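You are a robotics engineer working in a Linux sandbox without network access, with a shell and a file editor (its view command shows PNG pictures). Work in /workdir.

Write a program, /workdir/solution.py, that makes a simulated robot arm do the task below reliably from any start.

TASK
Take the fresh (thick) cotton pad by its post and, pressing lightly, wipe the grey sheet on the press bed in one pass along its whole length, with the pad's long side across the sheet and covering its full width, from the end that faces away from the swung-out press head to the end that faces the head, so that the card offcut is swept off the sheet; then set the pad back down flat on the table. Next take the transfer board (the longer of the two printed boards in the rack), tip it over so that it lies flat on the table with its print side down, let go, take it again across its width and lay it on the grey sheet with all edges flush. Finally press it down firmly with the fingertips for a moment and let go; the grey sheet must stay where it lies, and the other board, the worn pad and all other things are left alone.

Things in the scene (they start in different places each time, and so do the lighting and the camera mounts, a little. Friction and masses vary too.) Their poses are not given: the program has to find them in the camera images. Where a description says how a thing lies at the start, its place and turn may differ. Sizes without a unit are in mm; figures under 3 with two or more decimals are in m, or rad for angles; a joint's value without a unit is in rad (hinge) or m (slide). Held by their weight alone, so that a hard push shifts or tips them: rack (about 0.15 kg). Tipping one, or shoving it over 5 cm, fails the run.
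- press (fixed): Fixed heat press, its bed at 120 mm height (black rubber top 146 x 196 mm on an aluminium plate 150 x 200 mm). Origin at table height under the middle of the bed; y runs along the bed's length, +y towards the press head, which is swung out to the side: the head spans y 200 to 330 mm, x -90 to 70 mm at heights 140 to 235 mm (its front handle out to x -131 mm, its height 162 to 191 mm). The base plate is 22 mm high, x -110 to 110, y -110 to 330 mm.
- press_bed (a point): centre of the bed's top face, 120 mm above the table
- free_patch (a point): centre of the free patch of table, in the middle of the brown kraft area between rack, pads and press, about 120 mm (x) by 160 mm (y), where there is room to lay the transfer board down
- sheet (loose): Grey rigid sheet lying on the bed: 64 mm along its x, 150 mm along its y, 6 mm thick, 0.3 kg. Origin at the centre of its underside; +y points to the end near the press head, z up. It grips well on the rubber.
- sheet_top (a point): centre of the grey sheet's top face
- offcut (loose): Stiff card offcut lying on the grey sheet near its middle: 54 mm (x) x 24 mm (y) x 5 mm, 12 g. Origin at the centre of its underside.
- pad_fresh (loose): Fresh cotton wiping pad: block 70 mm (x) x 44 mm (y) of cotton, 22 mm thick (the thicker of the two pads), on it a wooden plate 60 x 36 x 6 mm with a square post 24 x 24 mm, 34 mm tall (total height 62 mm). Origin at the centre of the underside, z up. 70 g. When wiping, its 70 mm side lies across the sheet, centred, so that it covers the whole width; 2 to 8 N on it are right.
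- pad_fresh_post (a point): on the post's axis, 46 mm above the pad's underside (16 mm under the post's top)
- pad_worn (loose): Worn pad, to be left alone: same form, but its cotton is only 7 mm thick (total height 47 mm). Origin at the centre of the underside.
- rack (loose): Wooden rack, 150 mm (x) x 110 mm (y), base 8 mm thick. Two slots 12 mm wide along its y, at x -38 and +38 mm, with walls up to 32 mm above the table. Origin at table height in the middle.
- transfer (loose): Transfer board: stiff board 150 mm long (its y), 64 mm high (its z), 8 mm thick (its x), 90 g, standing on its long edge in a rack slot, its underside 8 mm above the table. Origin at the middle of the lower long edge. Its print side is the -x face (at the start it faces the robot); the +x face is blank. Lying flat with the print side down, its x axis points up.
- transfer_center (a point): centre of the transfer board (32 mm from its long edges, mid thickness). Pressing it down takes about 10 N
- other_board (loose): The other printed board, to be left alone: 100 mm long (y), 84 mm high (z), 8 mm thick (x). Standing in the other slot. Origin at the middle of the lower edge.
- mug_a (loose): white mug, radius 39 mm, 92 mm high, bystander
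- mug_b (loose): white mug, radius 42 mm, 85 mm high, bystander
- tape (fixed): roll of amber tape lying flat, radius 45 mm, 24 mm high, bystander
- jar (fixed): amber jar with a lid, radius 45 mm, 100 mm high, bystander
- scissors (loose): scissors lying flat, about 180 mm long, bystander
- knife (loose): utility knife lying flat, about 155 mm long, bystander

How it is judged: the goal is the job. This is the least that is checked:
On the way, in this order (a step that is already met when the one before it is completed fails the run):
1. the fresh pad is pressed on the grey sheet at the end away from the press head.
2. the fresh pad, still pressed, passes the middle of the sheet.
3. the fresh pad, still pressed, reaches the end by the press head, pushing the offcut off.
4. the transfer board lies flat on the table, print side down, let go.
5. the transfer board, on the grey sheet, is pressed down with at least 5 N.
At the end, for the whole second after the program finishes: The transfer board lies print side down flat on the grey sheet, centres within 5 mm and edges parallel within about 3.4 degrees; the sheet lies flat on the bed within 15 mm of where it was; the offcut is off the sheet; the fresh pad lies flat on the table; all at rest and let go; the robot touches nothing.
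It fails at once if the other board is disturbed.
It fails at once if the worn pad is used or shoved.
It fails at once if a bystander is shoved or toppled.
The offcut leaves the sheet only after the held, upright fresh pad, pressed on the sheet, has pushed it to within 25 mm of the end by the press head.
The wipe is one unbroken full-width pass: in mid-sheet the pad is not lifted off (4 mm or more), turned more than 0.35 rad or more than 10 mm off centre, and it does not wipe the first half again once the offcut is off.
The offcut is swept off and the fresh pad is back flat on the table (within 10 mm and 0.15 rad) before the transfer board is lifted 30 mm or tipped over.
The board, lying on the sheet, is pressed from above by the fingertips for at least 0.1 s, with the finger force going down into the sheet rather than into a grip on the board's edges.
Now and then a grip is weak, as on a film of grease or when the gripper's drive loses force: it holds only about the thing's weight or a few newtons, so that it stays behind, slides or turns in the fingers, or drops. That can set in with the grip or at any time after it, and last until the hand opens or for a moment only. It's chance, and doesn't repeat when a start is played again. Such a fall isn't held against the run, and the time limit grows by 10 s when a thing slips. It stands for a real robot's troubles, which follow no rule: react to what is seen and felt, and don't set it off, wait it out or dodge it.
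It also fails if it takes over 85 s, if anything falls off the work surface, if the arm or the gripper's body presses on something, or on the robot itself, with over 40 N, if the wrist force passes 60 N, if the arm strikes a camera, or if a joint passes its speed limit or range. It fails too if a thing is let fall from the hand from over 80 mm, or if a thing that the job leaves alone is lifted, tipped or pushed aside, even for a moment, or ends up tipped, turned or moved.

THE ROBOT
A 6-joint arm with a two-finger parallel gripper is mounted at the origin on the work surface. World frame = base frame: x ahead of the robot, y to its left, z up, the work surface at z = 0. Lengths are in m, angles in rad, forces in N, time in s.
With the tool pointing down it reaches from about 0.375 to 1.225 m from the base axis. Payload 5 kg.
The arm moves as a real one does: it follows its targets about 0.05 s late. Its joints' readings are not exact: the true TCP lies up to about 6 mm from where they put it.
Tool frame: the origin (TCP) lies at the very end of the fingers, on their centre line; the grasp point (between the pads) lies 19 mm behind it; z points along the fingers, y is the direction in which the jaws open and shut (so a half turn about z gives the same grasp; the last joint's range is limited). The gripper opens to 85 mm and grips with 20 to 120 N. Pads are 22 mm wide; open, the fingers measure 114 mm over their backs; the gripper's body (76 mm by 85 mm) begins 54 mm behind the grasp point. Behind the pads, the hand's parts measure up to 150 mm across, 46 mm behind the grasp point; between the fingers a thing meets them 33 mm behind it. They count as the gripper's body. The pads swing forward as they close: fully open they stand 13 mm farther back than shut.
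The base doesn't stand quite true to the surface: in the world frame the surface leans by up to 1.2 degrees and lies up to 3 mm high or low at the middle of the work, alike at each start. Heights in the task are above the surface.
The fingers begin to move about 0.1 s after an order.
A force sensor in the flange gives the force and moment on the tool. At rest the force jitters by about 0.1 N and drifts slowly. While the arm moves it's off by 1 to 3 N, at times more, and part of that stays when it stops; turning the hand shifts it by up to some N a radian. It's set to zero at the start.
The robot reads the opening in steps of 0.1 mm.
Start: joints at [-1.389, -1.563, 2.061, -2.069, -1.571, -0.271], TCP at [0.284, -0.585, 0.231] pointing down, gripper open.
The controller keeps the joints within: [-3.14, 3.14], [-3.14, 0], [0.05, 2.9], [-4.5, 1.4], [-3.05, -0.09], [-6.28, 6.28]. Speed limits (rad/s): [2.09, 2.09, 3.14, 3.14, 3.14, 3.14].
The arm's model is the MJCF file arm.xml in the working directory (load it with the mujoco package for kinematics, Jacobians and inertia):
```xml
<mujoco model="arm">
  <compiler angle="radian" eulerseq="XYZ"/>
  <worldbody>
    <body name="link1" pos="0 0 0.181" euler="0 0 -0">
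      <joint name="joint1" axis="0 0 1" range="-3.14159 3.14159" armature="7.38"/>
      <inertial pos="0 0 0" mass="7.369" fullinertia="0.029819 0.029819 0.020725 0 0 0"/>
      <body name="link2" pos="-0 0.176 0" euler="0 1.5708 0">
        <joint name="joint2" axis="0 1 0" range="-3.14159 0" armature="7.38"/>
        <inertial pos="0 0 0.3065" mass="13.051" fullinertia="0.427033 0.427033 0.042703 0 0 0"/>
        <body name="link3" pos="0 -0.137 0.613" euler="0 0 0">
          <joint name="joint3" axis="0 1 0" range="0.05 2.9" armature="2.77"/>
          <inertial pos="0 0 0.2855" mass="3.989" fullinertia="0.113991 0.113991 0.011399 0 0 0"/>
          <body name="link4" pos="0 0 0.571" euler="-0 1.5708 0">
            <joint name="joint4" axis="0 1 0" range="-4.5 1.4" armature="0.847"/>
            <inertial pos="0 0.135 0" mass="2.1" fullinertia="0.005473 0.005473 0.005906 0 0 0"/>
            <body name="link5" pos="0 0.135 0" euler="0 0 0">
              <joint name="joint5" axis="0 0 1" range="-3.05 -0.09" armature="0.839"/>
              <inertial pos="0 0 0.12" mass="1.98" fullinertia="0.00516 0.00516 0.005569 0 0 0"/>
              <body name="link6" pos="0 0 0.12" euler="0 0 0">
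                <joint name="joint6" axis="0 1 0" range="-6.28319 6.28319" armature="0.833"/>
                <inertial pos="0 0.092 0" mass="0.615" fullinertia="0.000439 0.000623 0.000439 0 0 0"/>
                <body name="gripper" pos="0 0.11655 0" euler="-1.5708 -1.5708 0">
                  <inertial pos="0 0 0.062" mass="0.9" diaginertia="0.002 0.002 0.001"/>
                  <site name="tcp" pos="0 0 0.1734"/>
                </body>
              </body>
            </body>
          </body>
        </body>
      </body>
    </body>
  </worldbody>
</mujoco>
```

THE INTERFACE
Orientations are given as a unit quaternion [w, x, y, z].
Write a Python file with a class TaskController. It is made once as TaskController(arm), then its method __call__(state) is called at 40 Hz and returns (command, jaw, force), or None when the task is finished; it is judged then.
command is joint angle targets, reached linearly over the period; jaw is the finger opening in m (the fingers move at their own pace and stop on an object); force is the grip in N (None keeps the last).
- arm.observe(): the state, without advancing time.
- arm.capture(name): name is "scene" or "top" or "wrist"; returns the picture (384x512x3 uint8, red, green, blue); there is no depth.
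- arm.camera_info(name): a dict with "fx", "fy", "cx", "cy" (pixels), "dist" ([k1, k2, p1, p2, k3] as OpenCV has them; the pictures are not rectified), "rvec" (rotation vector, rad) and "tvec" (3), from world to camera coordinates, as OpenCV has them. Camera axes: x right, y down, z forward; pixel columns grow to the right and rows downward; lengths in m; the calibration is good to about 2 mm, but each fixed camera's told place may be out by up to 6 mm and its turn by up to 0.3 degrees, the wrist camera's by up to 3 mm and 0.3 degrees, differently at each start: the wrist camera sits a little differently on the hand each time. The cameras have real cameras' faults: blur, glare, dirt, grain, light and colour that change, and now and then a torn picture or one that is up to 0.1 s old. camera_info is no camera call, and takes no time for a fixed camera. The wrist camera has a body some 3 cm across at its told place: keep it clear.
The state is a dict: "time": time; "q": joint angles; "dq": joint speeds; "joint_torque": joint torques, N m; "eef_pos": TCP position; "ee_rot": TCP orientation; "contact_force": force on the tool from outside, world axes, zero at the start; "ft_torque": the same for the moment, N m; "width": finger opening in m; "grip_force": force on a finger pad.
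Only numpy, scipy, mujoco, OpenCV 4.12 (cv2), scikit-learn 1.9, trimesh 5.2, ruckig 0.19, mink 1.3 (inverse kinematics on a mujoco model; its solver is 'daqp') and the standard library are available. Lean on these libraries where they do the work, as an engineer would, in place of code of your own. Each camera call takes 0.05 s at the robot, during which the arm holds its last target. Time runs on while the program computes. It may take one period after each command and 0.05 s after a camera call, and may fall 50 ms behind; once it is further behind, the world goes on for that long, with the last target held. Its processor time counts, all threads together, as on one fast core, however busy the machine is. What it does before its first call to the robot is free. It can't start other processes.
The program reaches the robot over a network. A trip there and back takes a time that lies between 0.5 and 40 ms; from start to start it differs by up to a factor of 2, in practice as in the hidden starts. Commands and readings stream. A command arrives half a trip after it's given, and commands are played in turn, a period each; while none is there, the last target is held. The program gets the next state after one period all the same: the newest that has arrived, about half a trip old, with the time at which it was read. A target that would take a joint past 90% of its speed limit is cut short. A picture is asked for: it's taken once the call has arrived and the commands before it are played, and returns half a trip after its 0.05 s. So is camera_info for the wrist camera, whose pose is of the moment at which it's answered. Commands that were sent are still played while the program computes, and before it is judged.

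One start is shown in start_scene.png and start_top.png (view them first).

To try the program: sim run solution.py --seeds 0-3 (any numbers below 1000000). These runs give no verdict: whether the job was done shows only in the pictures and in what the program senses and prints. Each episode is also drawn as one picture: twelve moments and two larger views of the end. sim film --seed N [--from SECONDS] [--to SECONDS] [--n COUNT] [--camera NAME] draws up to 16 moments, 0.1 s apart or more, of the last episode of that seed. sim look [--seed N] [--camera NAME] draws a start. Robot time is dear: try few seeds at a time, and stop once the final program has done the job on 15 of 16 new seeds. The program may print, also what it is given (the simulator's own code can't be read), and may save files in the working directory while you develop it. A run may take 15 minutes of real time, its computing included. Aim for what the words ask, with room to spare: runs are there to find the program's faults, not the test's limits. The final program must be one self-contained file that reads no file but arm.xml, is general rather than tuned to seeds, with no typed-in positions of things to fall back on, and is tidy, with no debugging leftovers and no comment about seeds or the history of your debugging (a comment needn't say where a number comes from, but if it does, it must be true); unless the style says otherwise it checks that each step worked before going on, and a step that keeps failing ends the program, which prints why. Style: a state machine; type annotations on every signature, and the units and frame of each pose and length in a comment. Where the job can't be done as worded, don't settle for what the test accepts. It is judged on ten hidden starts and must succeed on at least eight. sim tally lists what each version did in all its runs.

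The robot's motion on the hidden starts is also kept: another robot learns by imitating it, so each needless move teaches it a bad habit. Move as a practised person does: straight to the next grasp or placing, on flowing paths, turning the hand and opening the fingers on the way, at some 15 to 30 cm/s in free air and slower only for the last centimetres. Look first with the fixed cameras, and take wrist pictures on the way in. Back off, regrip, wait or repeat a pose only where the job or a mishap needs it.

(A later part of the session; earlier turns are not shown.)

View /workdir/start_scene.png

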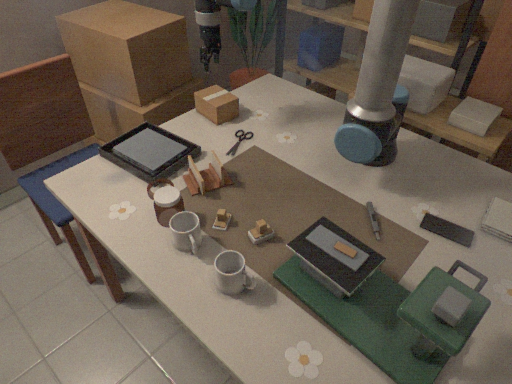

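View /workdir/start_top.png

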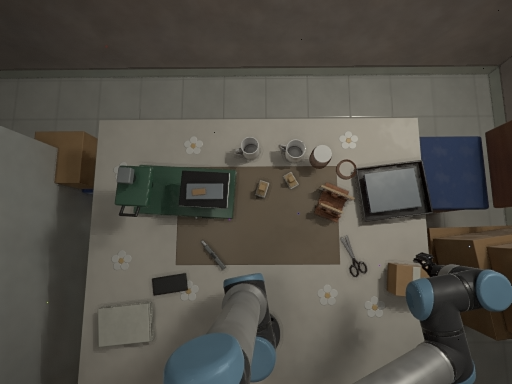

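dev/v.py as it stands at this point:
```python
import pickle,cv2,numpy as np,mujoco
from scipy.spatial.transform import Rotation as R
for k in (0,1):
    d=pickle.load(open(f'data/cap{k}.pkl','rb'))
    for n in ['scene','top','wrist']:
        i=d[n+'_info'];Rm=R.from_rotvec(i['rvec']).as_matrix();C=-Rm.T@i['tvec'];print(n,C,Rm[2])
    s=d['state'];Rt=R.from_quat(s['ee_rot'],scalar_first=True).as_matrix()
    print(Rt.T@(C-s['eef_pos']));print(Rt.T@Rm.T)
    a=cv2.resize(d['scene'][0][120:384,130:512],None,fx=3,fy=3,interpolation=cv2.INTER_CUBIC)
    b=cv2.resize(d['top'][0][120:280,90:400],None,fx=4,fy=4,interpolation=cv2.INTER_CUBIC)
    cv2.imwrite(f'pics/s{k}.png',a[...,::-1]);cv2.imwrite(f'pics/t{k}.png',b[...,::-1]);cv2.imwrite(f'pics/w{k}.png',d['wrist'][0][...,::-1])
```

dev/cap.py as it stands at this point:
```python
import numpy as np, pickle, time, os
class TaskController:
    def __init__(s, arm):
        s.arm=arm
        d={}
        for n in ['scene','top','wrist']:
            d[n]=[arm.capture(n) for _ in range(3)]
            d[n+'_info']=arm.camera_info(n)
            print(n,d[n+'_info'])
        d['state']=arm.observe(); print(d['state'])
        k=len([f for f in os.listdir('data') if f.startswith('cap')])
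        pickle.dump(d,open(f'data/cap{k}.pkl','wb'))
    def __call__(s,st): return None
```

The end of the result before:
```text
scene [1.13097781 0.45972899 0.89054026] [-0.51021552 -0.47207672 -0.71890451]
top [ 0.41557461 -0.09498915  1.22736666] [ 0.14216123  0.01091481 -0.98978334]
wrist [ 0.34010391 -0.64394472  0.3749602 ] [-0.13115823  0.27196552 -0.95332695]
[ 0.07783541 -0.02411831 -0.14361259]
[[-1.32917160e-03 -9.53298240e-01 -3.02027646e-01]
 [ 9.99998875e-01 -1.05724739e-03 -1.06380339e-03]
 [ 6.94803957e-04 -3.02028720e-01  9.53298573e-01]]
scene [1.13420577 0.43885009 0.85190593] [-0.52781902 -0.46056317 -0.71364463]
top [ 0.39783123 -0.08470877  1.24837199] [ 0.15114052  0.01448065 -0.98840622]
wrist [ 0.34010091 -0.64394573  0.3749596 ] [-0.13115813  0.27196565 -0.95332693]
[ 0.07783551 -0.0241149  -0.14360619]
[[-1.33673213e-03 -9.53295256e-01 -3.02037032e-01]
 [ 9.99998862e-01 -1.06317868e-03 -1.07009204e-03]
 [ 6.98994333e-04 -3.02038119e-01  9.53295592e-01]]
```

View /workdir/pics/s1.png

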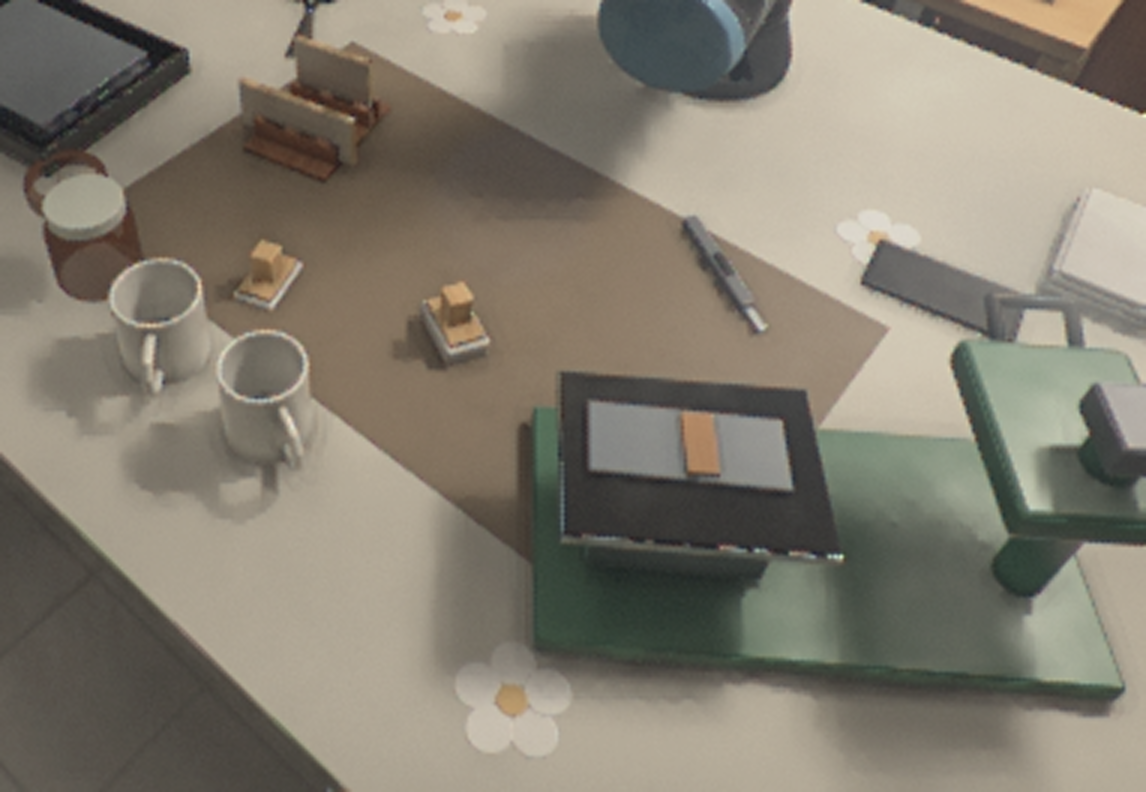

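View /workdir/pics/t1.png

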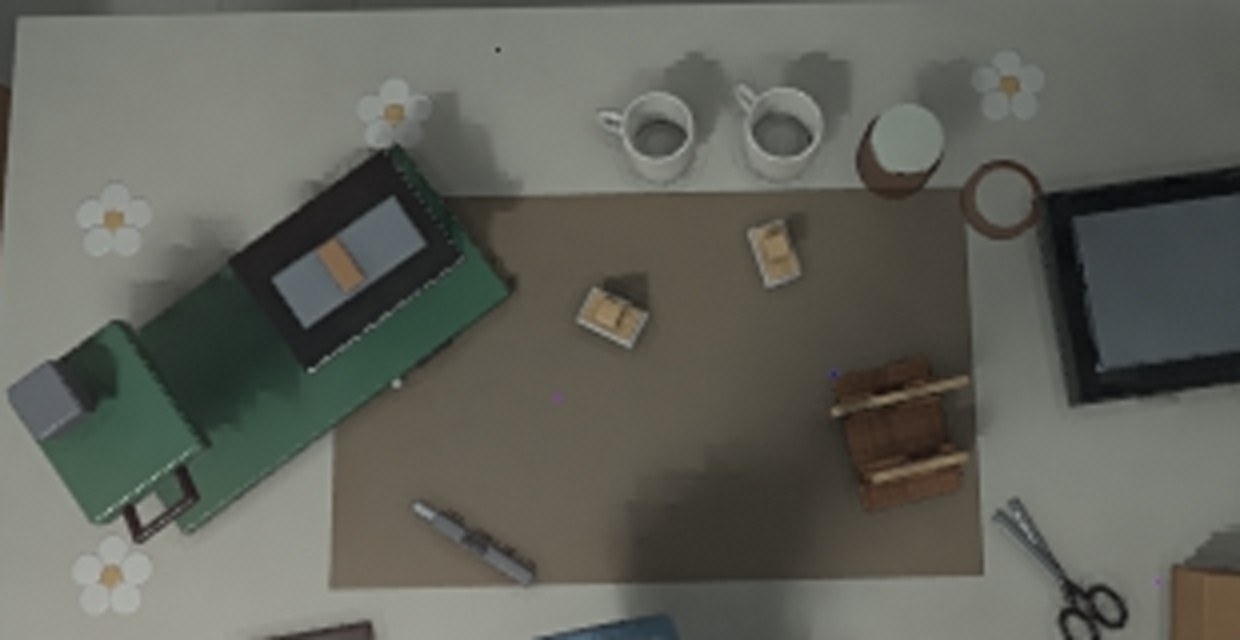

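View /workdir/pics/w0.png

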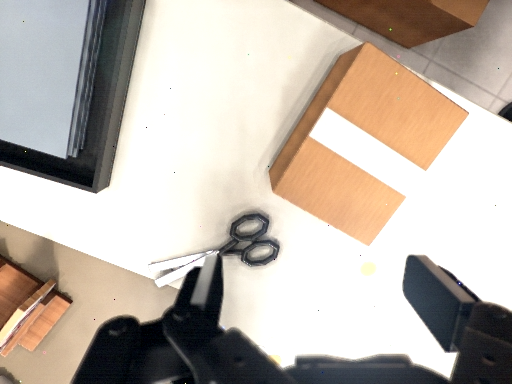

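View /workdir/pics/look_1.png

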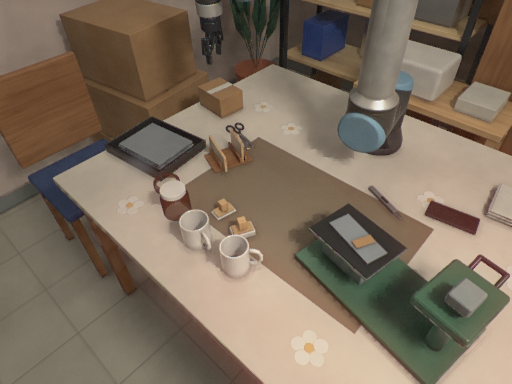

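```bash
cd /workdir; sed -i "s/print(n,d\[n+'_info'\])/pass/; s/; print(d\['state'\])//; s/range(3)/range(2)/" dev/cap.py; for s in $(seq 2 15); do sim run dev/cap.py --seeds $s >/dev/null; done; ls data
cat > dev/v.py <<'E'
import pickle,cv2,numpy as np
def ortho(img,i,z=0,res=0.003):
    X,Y=np.meshgrid(np.arange(0.95,0.2,-res),np.arange(0.7,-0.55,-res),indexing='ij')
    P=np.stack([X,Y,X*0+z],-1).reshape(-1,3)
    K=np.array([[i['fx'],0,i['cx']],[0,i['fy'],i['cy']],[0,0,1]])
    uv=cv2.projectPoints(P,i['rvec'],i['tvec'],K,i['dist'])[0].reshape(*X.shape,2).astype('f4')
    return cv2.remap(img,uv,None,cv2.INTER_CUBIC)
T=[];S=[]
for k in range(16):
    d=pickle.load(open(f'data/cap{k}.pkl','rb'))
    o=ortho(d['top'][0],d['top_info']);cv2.putText(o,str(k),(5,20),0,.6,(255,0,0),2);T.append(o);S.append(d['scene'][0][120:,95:])
g=lambda L:np.vstack([np.hstack(L[i:i+4]) for i in range(0,16,4)])[...,::-1]
cv2.imwrite('pics/a.png',g(T));cv2.imwrite('pics/b.png',g(S))
E
python dev/v.py
```

View /workdir/pics/a.png

View /workdir/pics/b.png

```text
cap0.pkl
cap1.pkl
cap10.pkl
cap11.pkl
cap12.pkl
cap13.pkl
cap14.pkl
cap15.pkl
cap2.pkl
cap3.pkl
cap4.pkl
cap5.pkl
cap6.pkl
cap7.pkl
cap8.pkl
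cap9.pkl
```

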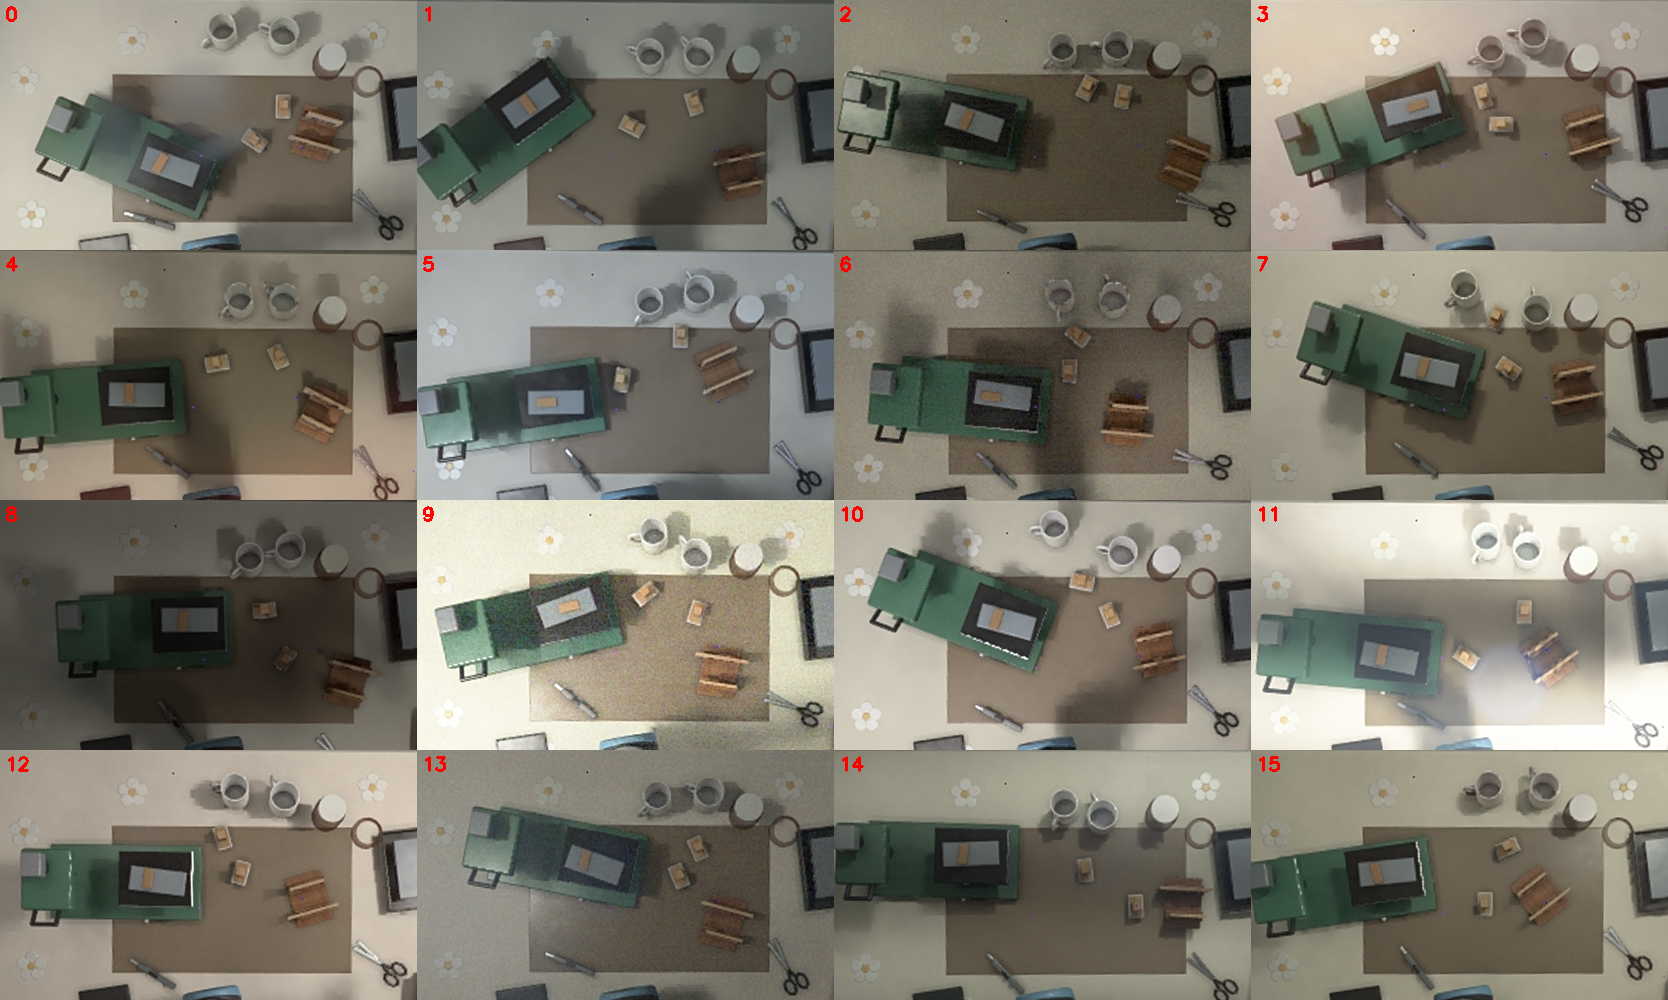

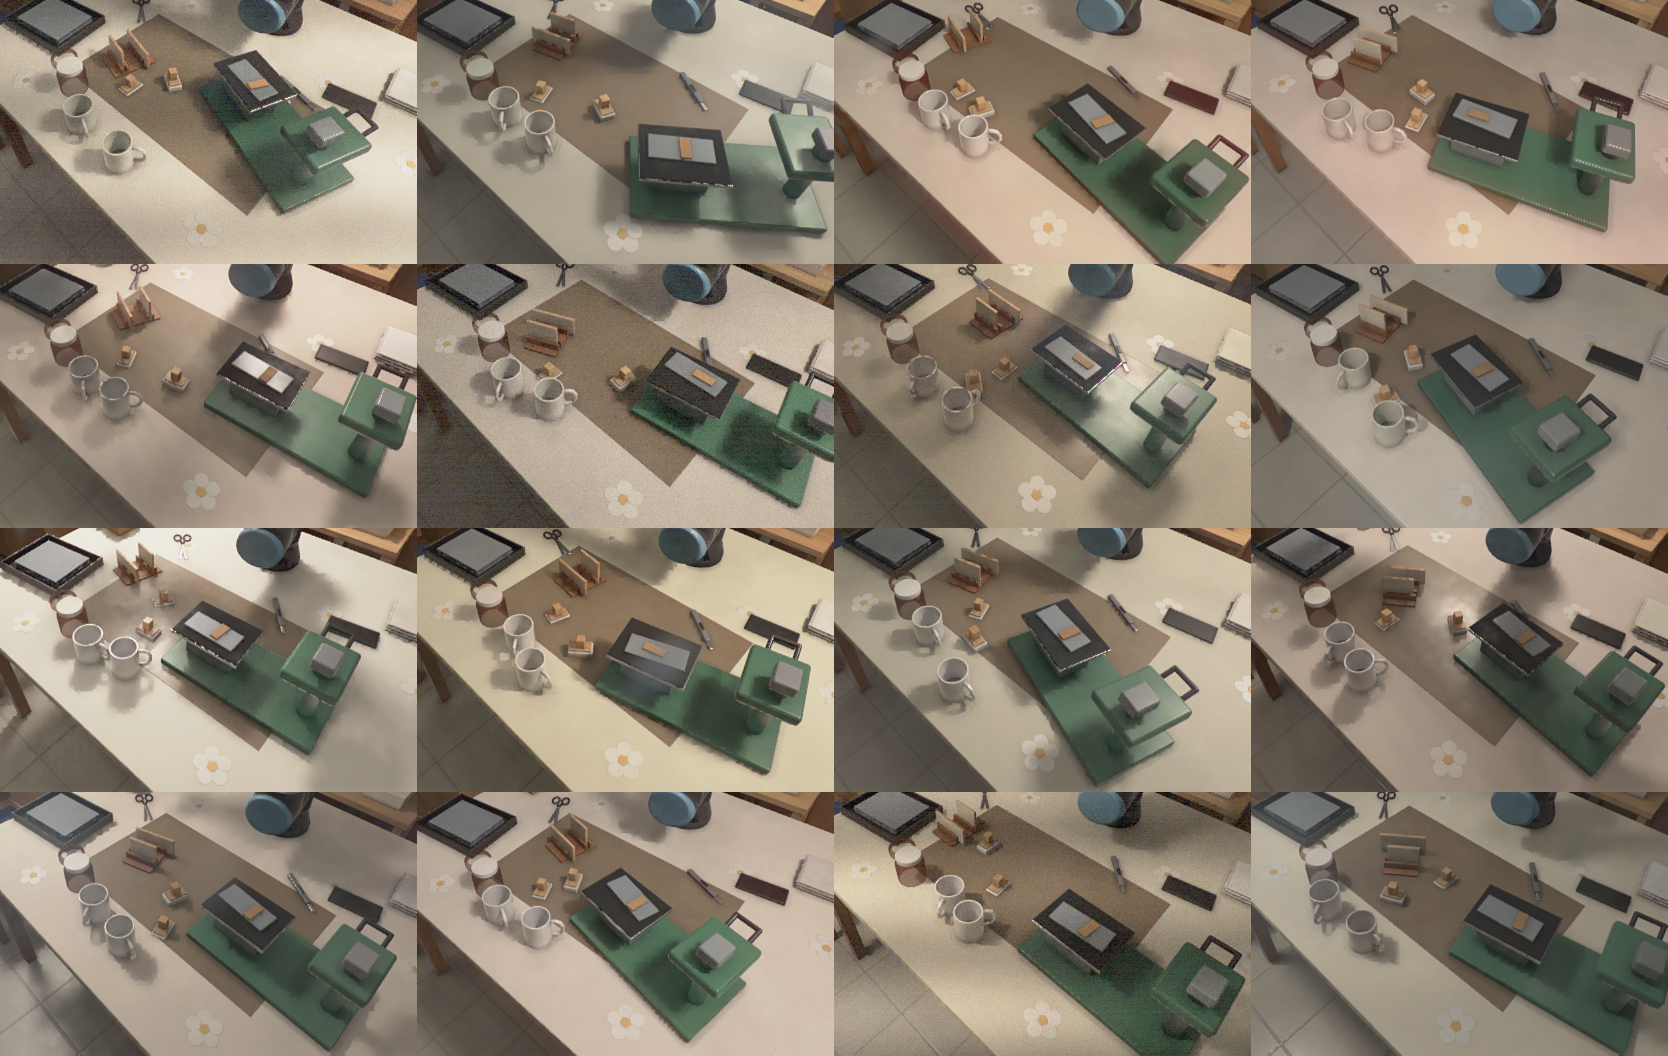

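```bash
cd /workdir; cat > dev/v.py <<'E'
import pickle,cv2,numpy as np
T=[]
for k in (7,12,6):
    d=pickle.load(open(f'data/cap{k}.pkl','rb'))
    a=cv2.resize(d['top'][0][130:230,210:360],None,fx=5,fy=5,interpolation=cv2.INTER_CUBIC)
    b=cv2.resize(d['scene'][0][150:300,140:330],None,fx=10/3,fy=10/3,interpolation=cv2.INTER_CUBIC)
    T.append(np.hstack([a,b]))
cv2.imwrite('pics/a.png',np.vstack(T)[...,::-1])
T=[pickle.load(open(f'data/cap{k}.pkl','rb'))['wrist'][0] for k in range(1,10)]
cv2.imwrite('pics/b.png',np.vstack([np.hstack(T[i:i+3]) for i in (0,3,6)])[...,::-1])
E
python dev/v.py
```

View /workdir/pics/a.png

View /workdir/pics/b.png

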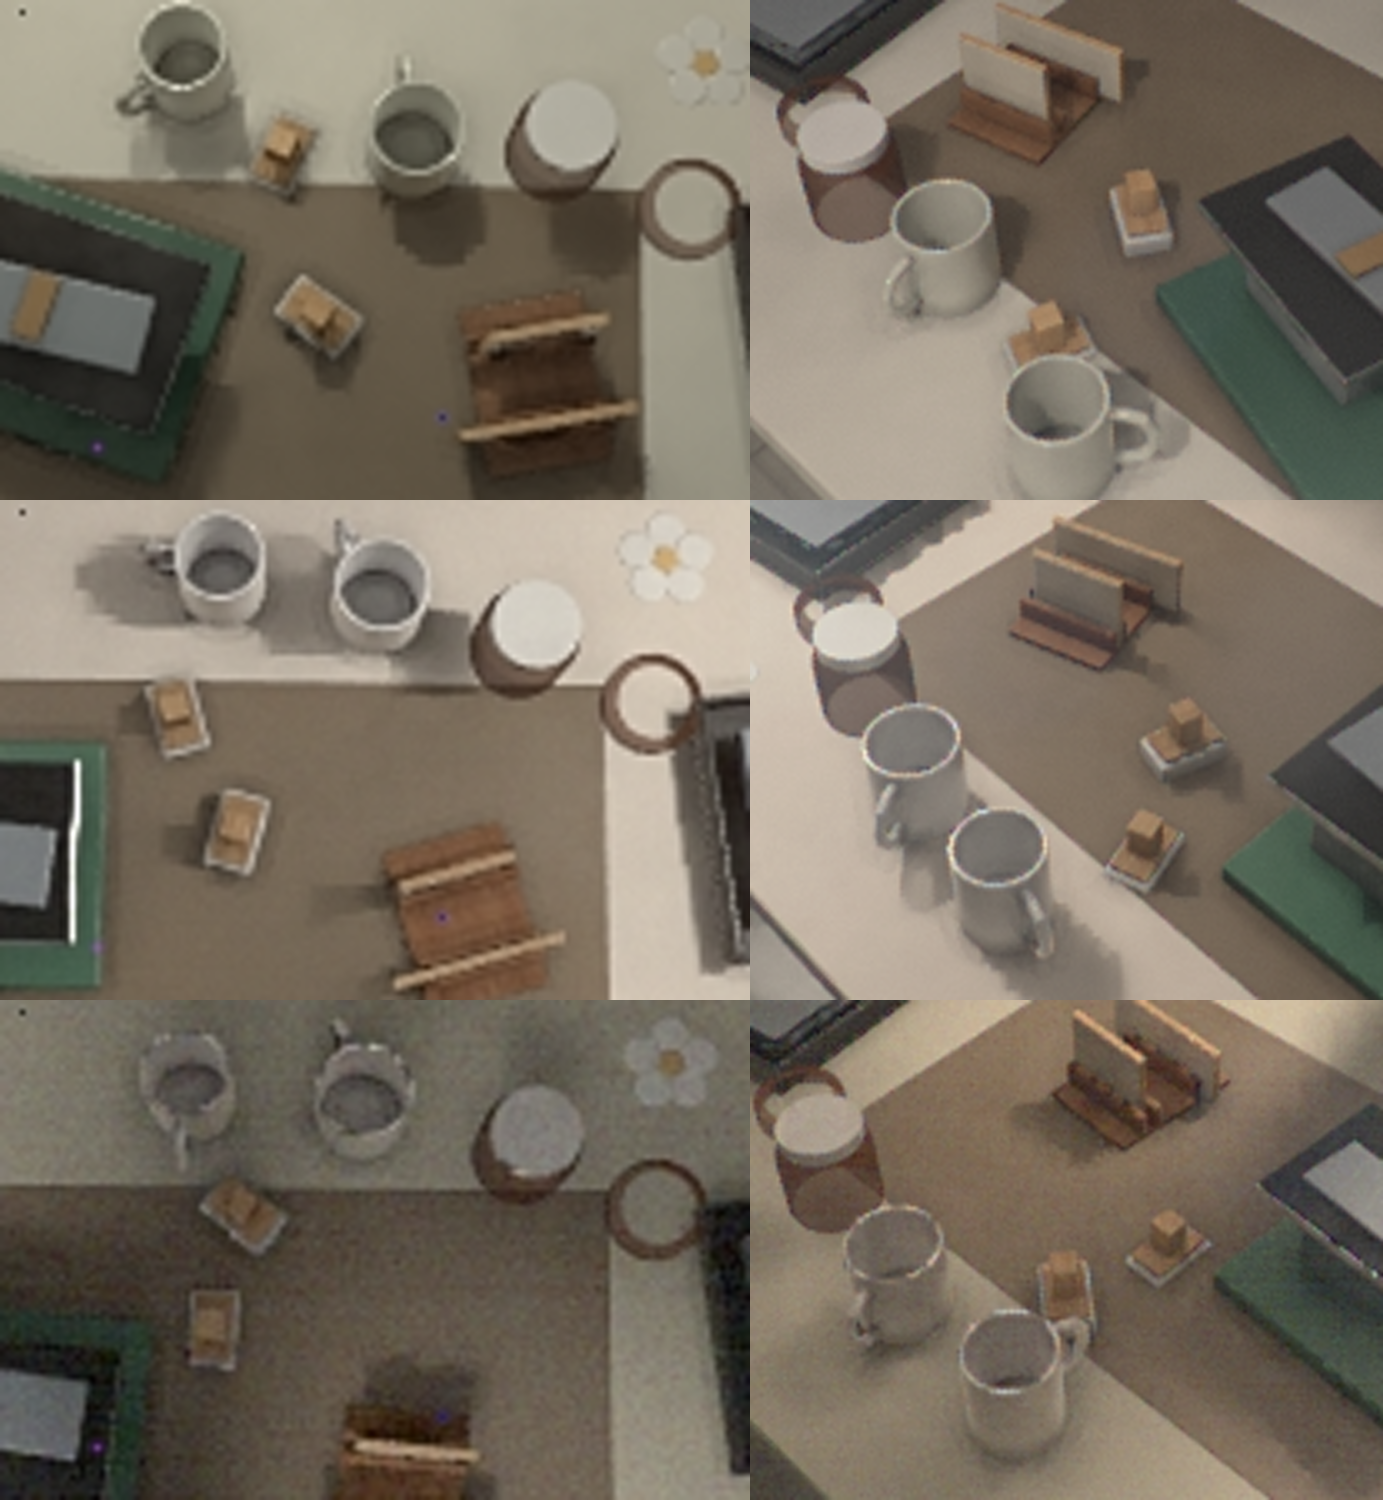

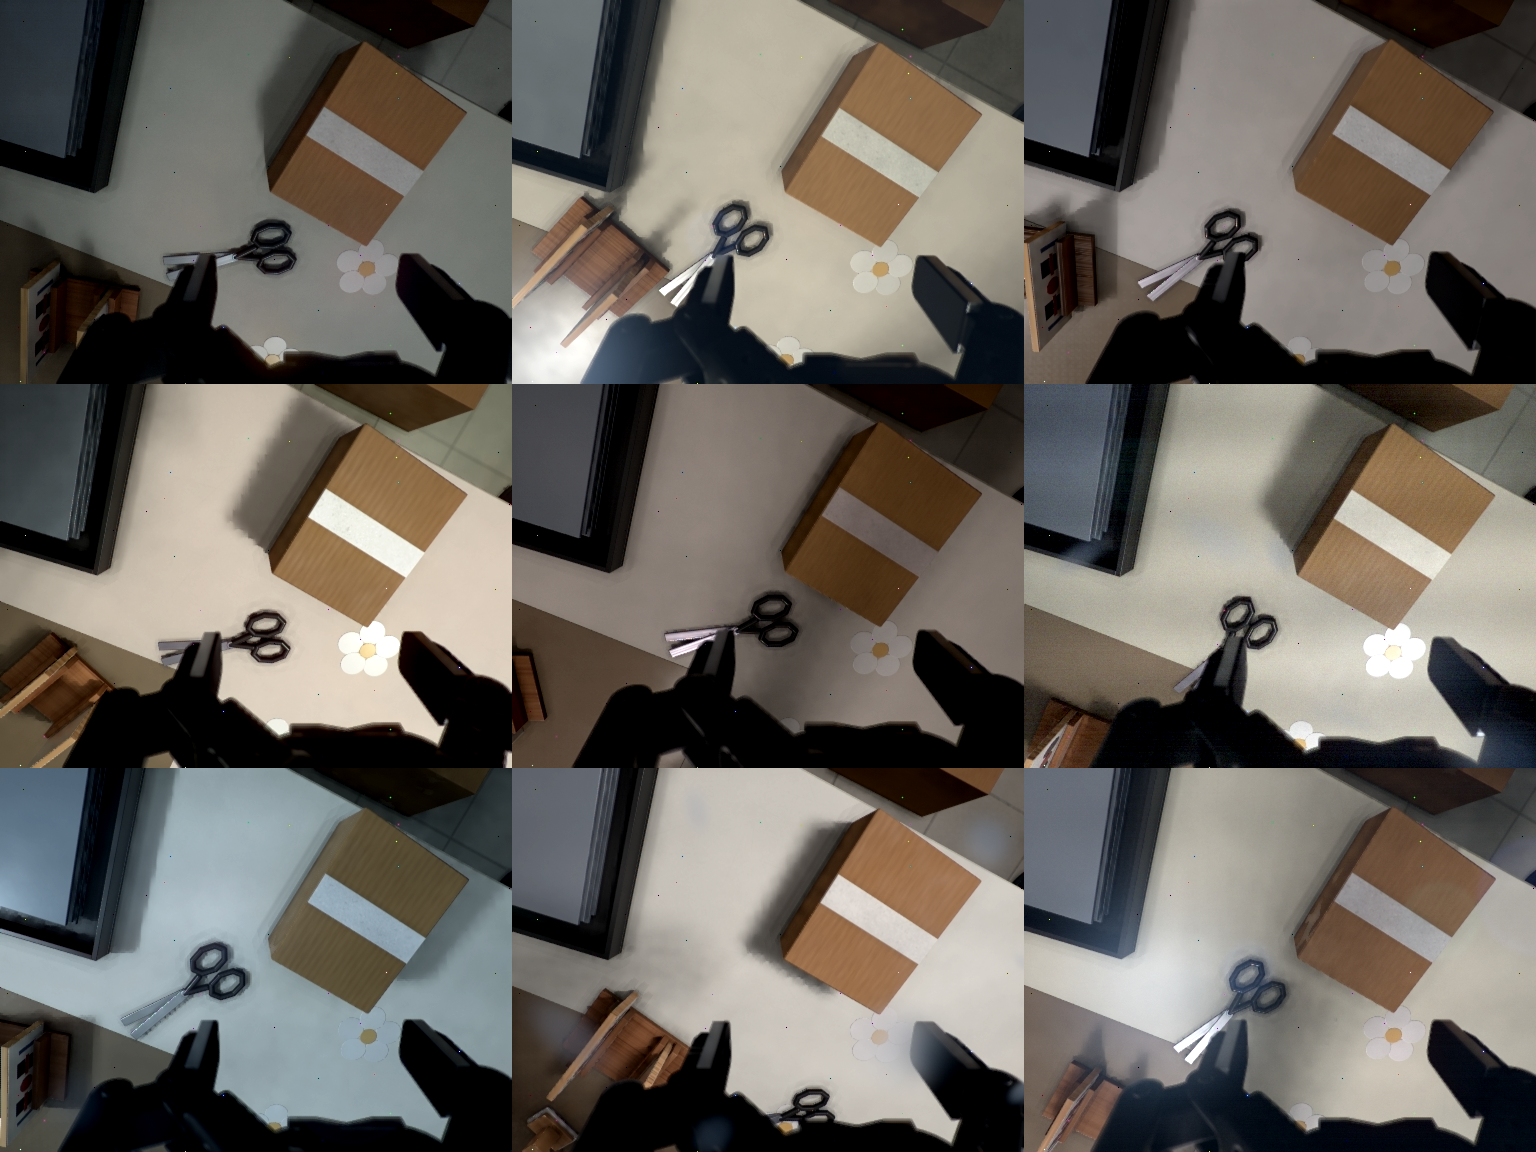

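```bash
cd /workdir; cat > dev/vis.py <<'E'
from __future__ import annotations
from dataclasses import dataclass
import cv2, numpy as np
from scipy.spatial.transform import Rotation
cv2.setNumThreads(1)
Array=np.ndarray
KRAFT=(115,98,80); WOOD=(185,140,95); COTTON=(180,175,168); GREEN=(58,98,72); RUBBER=(45,43,43); GREY=(125,130,135)
BROWN=(130,85,58); CARD=(195,185,165); CHINA=(190,187,180); CLOTH=(185,178,165)
def pose(x,y,z=0.,yaw=0.):
    c,s=np.cos(yaw),np.sin(yaw)
    return np.array([[c,-s,0,x],[s,c,0,y],[0,0,1,z],[0,0,0,1.]])
def apply(T,p): return np.asarray(p)@T[:3,:3].T+T[:3,3]
def yaw_of(T): return float(np.arctan2(T[1,0],T[0,0]))
class Prism:
    def __init__(s,outline,z0,z1,top,side=None):
        n=len(outline); o=np.asarray(outline,float)
        s.corners=np.vstack([np.c_[o,np.full(n,z0)],np.c_[o,np.full(n,z1)]])
        s.faces=[np.arange(n),np.arange(n,2*n)]+[np.array([i,(i+1)%n,n+(i+1)%n,n+i]) for i in range(n)]
        d=np.roll(o,-1,0)-o; d/=np.linalg.norm(d,axis=1)[:,None]
        s.normals=np.vstack([[0,0,-1],[0,0,1],np.c_[d[:,1],-d[:,0],np.zeros(n)]])
        s.offsets=np.array([nn@s.corners[f[0]] for nn,f in zip(s.normals,s.faces)])
        s.colours=[top,top]+[side or top]*n
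        s.centre=s.corners.mean(0); s.z0=z0
def box(sx,sy,z0,z1,top,side=None,x=0,y=0):
    return Prism((np.array([[-1,-1],[1,-1],[1,1],[-1,1]])*[sx/2,sy/2]+[x,y])/1000,z0/1000,z1/1000,top,side)
def drum(r,z0,z1,top,side=None):
    a=np.arange(12)*np.pi/6
    return Prism(np.c_[np.cos(a),np.sin(a)]*r/1000,z0/1000,z1/1000,top,side)
@dataclass
class Model:
    parts:list; ground:tuple; level:float
def padm(t): return Model([box(70,44,0,t,COTTON),box(60,36,t,t+6,WOOD),box(24,24,t+6,t+40,WOOD)],KRAFT,(t+10)/1000)
FRESH,WORN=padm(22),padm(7)
PRESS=Model([box(220,440,0,22,GREEN,y=110),box(150,200,110,120,RUBBER),box(64,150,120,126,GREY),box(160,130,200,235,GREEN,x=-10,y=265)],(150,138,122),.12)
SHEET=Model([box(64,150,0,6,GREY)],RUBBER,.006)
RACK=Model([box(150,110,0,8,BROWN)]+[box(5,110,8,32,BROWN,x=x) for x in(-46.5,-29.5,29.5,46.5)]+[box(8,150,8,72,(200,160,115),CARD,x=-38),box(8,100,8,92,(200,160,115),CARD,x=38)],KRAFT,.05)
class View:
    def __init__(s,img,info,world=np.eye(4)):
        s.image=img; T=np.eye(4);T[:3,:3]=Rotation.from_rotvec(info['rvec']).as_matrix();T[:3,3]=info['tvec']
        s.T=T@world; s.eye=np.linalg.inv(s.T)[:3,3]; s.info=info
    def project(s,p):
        c=apply(s.T,p); i=s.info;k1,k2,p1,p2,k3=i['dist']
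        z=np.maximum(c[...,2],1e-3);x,y=np.clip(c[...,0]/z,-1.1,1.1),np.clip(c[...,1]/z,-1.1,1.1); r=x*x+y*y; g=1+r*(k1+r*(k2+r*k3))
        return np.stack([i['fx']*(x*g+2*p1*x*y+p2*(r+2*x*x))+i['cx'],i['fy']*(y*g+p1*(r+2*y*y)+2*p2*x*y)+i['cy']],-1)
    def plan(s,lo,shape,z,cell):
        X,Y=np.meshgrid(lo[0]+cell*np.arange(shape[0]),lo[1]+cell*np.arange(shape[1]),indexing='ij')
        uv=s.project(np.stack([X,Y,np.full_like(X,z)],-1)).astype('f4')
        step=np.linalg.norm(uv[shape[0]//2+1,shape[1]//2]-uv[shape[0]//2,shape[1]//2])
        img=cv2.GaussianBlur(s.image,(0,0),.45*step) if step>1.2 else s.image
        return cv2.remap(img,uv,None,cv2.INTER_LINEAR,borderMode=cv2.BORDER_REPLICATE)
MIX=np.array([[1/3,1/3,1/3],[1.2,0,-1.2],[-1.,2.,-1.]],'f4')
def contrast(img):
    f=cv2.transform(cv2.log(img.astype('f4')+np.float32(.15*img.mean()+1)),MIX)
    f=cv2.GaussianBlur(f,(0,0),.7)-cv2.GaussianBlur(f,(0,0),3.)
    e=cv2.GaussianBlur(cv2.transform(f*f,np.ones((1,3),'f4')),(0,0),3.)
    return f/np.sqrt(e+.06**2)[...,None]
def render(m,T,eye,z,half,cell):
    n=2*half+1; img=np.empty((3*n,3*n,3),'u1'); img[:]=m.ground
    local=apply(np.linalg.inv(T),eye); up=T[2,:3]
    for p in sorted(m.parts,key=lambda p:(p.z0,-np.linalg.norm(p.centre[:2]-local[:2]))):
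        v=apply(T,p.corners); flat=eye[:2]+(v[:,:2]-eye[:2])*((z-eye[2])/(v[:,2:]-eye[2]))
        px=np.round((((flat-T[:2,3])/cell+half)*3+1)*16).astype('i4')[:,::-1]
        for k in np.flatnonzero(p.normals@local>p.offsets):
            sh=.72+.28*float(p.normals[k]@up)
            cv2.fillConvexPoly(img,px[p.faces[k]],[c*sh for c in p.colours[k]],cv2.LINE_8,4)
    return cv2.resize(img,(n,n),interpolation=cv2.INTER_AREA)
def score_maps(m,views,base,reach,turns,cell):
    """returns array [view, turn, x, y]"""
    z=base[2,3]+m.level; n=np.ceil(np.broadcast_to(reach,2)/cell).astype(int); out=[]
    corners=apply(base,np.vstack([p.corners for p in m.parts]))
    for v in views:
        lean=np.linalg.norm(v.eye[:2]-base[:2,3])/(v.eye[2]-z)
        half=int(np.max(np.linalg.norm(corners[:,:2]-base[:2,3],axis=1)*(v.eye[2]-z)/(v.eye[2]-corners[:,2])+lean*abs(corners[:,2]-z))/cell)+3
        img=contrast(v.plan(base[:2,3]-(n+half)*cell,2*(n+half)+1,z,cell)); r=[]
        for a in turns:
            T=base.copy();T[:3,:3]=pose(0,0,0,a)[:3,:3]@base[:3,:3]
            t=contrast(render(m,T,v.eye,z,half,cell))
            r.append(cv2.matchTemplate(img,t,cv2.TM_CCORR)/float((t*t).sum()))
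        out.append(r)
    return np.array(out),n
def search(m,views,base,reach,turns,cell,count=1,slack=1):
    maps,n=score_maps(m,views,base,reach,turns,cell)
    k=np.ones((2*slack+1,)*2,'u1')
    tot=maps[0].copy()
    for r in maps[1:]: tot+=np.array([cv2.dilate(a,k) for a in r])
    tot/=len(views); res=[]
    for _ in range(count):
        a,i,j=np.unravel_index(tot.argmax(),tot.shape)
        T=base.copy();T[:3,:3]=pose(0,0,0,turns[a])[:3,:3]@base[:3,:3];T[:2,3]+=(np.array([i,j])-n)*cell
        res.append((float(tot[a,i,j]),T)); g=int(.045/cell); tot[:,max(i-g,0):i+g+1,max(j-g,0):j+g+1]=-1
    return res
def draw(img,v,m,T,col,k=1):
    for p in m.parts:
        uv=v.project(apply(T,p.corners))
        for f in p.faces[:2]: cv2.polylines(img,[np.round(((uv[f]+.5)*k-.5)*16).astype('i4')],True,col,1,cv2.LINE_AA,4)
E
cat > dev/t1.py <<'E'
import sys,pickle,time;sys.path.insert(0,'dev')
from vis import *
out=[]
for k in range(16):
    d=pickle.load(open(f'data/cap{k}.pkl','rb'))
    V=[View(d[n][0],d[n+'_info']) for n in('top','scene')]
    t=time.process_time()
    P=search(PRESS,V,pose(.6,.15),(.3,.4),np.radians(np.arange(0,360,10)),.012,2);t1=time.process_time()
    R=search(RACK,V,pose(.6,-.1),(.3,.45),np.radians(np.arange(0,360,12)),.008,2);t2=time.process_time()
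    D=search(FRESH,V,pose(.6,-.05),(.3,.4),np.radians(np.arange(0,180,20)),.005,5,2);t3=time.process_time()
    f=lambda L:' '.join(f'{s:.2f}({T[0,3]:.3f},{T[1,3]:.3f},{np.degrees(yaw_of(T)):.0f})' for s,T in L)
    print(k,f(P),'|',f(R),'|',f(D),f'{t1-t:.2f} {t2-t1:.2f} {t3-t2:.2f}')
    im=cv2.resize(V[0].image,None,fx=1.5,fy=1.5)
    draw(im,V[0],PRESS,P[0][1],(255,0,0),1.5);draw(im,V[0],RACK,R[0][1],(0,255,0),1.5)
    for s,T in D[:2]:draw(im,V[0],FRESH,T,(0,0,255),1.5)
    out.append(im[180:420,130:570])
cv2.imwrite('pics/a.png',np.vstack([np.hstack(out[i:i+4]) for i in range(0,16,4)])[...,::-1])
E
OMP_NUM_THREADS=1 python dev/t1.py
```

View /workdir/pics/a.png

```text
0 0.45(0.444,0.138,-20) 0.35(0.444,0.186,-30) | 0.56(0.552,-0.236,-12) 0.34(0.536,-0.284,-12) | 0.65(0.525,-0.060,60) 0.58(0.630,-0.145,0) 0.30(0.460,0.210,160) 0.30(0.340,0.075,160) 0.29(0.625,-0.390,80) 0.19 0.13 0.05
1 0.51(0.624,0.318,40) 0.36(0.660,0.270,40) | 0.38(0.432,-0.252,-168) 0.29(0.360,-0.276,12) | 0.65(0.570,0.055,60) 0.53(0.640,-0.125,20) 0.33(0.380,-0.275,100) 0.32(0.670,0.305,40) 0.30(0.810,0.305,140) 0.19 0.14 0.06
2 0.48(0.564,0.234,-10) 0.26(0.552,0.186,-10) | 0.59(0.464,-0.340,156) 0.35(0.488,-0.292,156) | 0.56(0.685,-0.060,160) 0.52(0.655,-0.160,160) 0.32(0.460,-0.325,60) 0.29(0.590,0.295,160) 0.29(0.455,0.185,160) 0.19 0.13 0.05
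3 0.54(0.612,0.186,20) 0.31(0.624,0.138,20) | 0.61(0.544,-0.300,12) 0.30(0.536,-0.252,0) | 0.65(0.575,-0.050,80) 0.47(0.660,0.005,20) 0.29(0.625,-0.390,80) 0.27(0.635,0.170,100) 0.27(0.550,0.145,100) 0.19 0.14 0.05
4 0.50(0.504,0.246,0) 0.33(0.504,0.294,0) | 0.49(0.464,-0.252,156) 0.32(0.520,-0.284,144) | 0.56(0.605,0.045,100) 0.56(0.630,-0.130,20) 0.34(0.425,0.185,100) 0.33(0.765,-0.290,160) 0.32(0.490,-0.255,60) 0.19 0.13 0.05
5 0.42(0.504,0.234,10) 0.29(0.480,0.438,-170) | 0.65(0.584,-0.204,24) 0.36(0.656,-0.180,-156) | 0.52(0.560,0.080,0) 0.43(0.695,-0.090,0) 0.32(0.625,-0.395,100) 0.31(0.495,0.315,100) 0.31(0.495,0.215,0) 0.19 0.13 0.05
6 0.48(0.492,0.162,-10) 0.28(0.540,0.162,0) | 0.55(0.440,-0.172,-12) 0.31(0.368,-0.164,180) | 0.52(0.690,-0.030,40) 0.46(0.590,-0.010,0) 0.30(0.765,-0.290,160) 0.30(0.425,0.150,100) 0.29(0.815,0.290,120) 0.20 0.13 0.05
7 0.58(0.564,0.126,-20) 0.41(0.588,0.174,-20) | 0.57(0.536,-0.260,12) 0.31(0.552,-0.308,-168) | 0.62(0.595,-0.070,60) 0.31(0.595,0.180,160) 0.31(0.500,0.135,80) 0.29(0.530,-0.290,100) 0.29(0.490,0.075,160) 0.19 0.13 0.06
8 0.48(0.564,0.114,0) 0.29(0.564,0.162,0) | 0.35(0.408,-0.324,-12) 0.28(0.376,0.284,180) | 0.42(0.615,-0.090,100) 0.41(0.475,-0.150,140) 0.33(0.495,0.090,100) 0.33(0.435,-0.330,80) 0.32(0.590,0.150,0) 0.20 0.14 0.06
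9 0.49(0.600,0.198,10) 0.32(0.600,0.246,20) | 0.52(0.432,-0.204,168) 0.32(0.440,-0.156,168) | 0.60(0.665,0.015,140) 0.55(0.610,-0.135,160) 0.33(0.605,0.295,20) 0.32(0.380,-0.200,80) 0.31(0.540,0.130,120) 0.20 0.13 0.05
10 0.56(0.576,0.150,-20) 0.40(0.588,0.198,-20) | 0.52(0.496,-0.260,12) 0.29(0.496,-0.212,0) | 0.58(0.605,-0.125,20) 0.58(0.700,-0.045,80) 0.32(0.590,0.205,160) 0.31(0.760,-0.295,140) 0.30(0.525,-0.275,100) 0.19 0.13 0.05
11 0.48(0.480,0.234,-10) 0.28(0.480,0.282,-10) | 0.35(0.480,-0.196,36) 0.22(0.624,0.276,0) | 0.58(0.615,-0.120,0) 0.34(0.480,0.050,60) 0.28(0.465,0.215,0) 0.27(0.620,-0.390,100) 0.27(0.760,-0.290,160) 0.19 0.13 0.05
12 0.53(0.552,0.198,0) 0.34(0.552,0.246,0) | 0.51(0.504,-0.220,12) 0.27(0.616,0.276,0) | 0.62(0.580,-0.025,160) 0.40(0.685,0.035,20) 0.30(0.470,0.190,100) 0.29(0.560,0.250,160) 0.28(0.610,-0.375,0) 0.19 0.13 0.05
13 0.53(0.600,0.126,-10) 0.34(0.612,0.174,-10) | 0.53(0.432,-0.212,168) 0.29(0.504,-0.228,168) | 0.66(0.570,-0.085,20) 0.63(0.650,-0.140,20) 0.31(0.585,0.110,160) 0.30(0.500,0.135,0) 0.29(0.625,-0.390,100) 0.19 0.13 0.05
14 0.62(0.612,0.246,0) 0.37(0.612,0.294,0) | 0.47(0.496,-0.340,180) 0.27(0.504,-0.292,-12) | 0.56(0.485,-0.200,0) 0.45(0.590,-0.055,0) 0.31(0.550,0.180,0) 0.31(0.545,0.250,160) 0.31(0.480,-0.420,0) 0.19 0.13 0.05
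15 0.56(0.564,0.246,10) 0.41(0.564,0.294,10) | 0.55(0.512,-0.164,36) 0.28(0.368,0.292,180) | 0.54(0.655,-0.065,120) 0.48(0.490,-0.005,0) 0.32(0.500,0.185,100) 0.30(0.495,0.265,0) 0.29(0.580,0.315,20) 0.19 0.13 0.05
```

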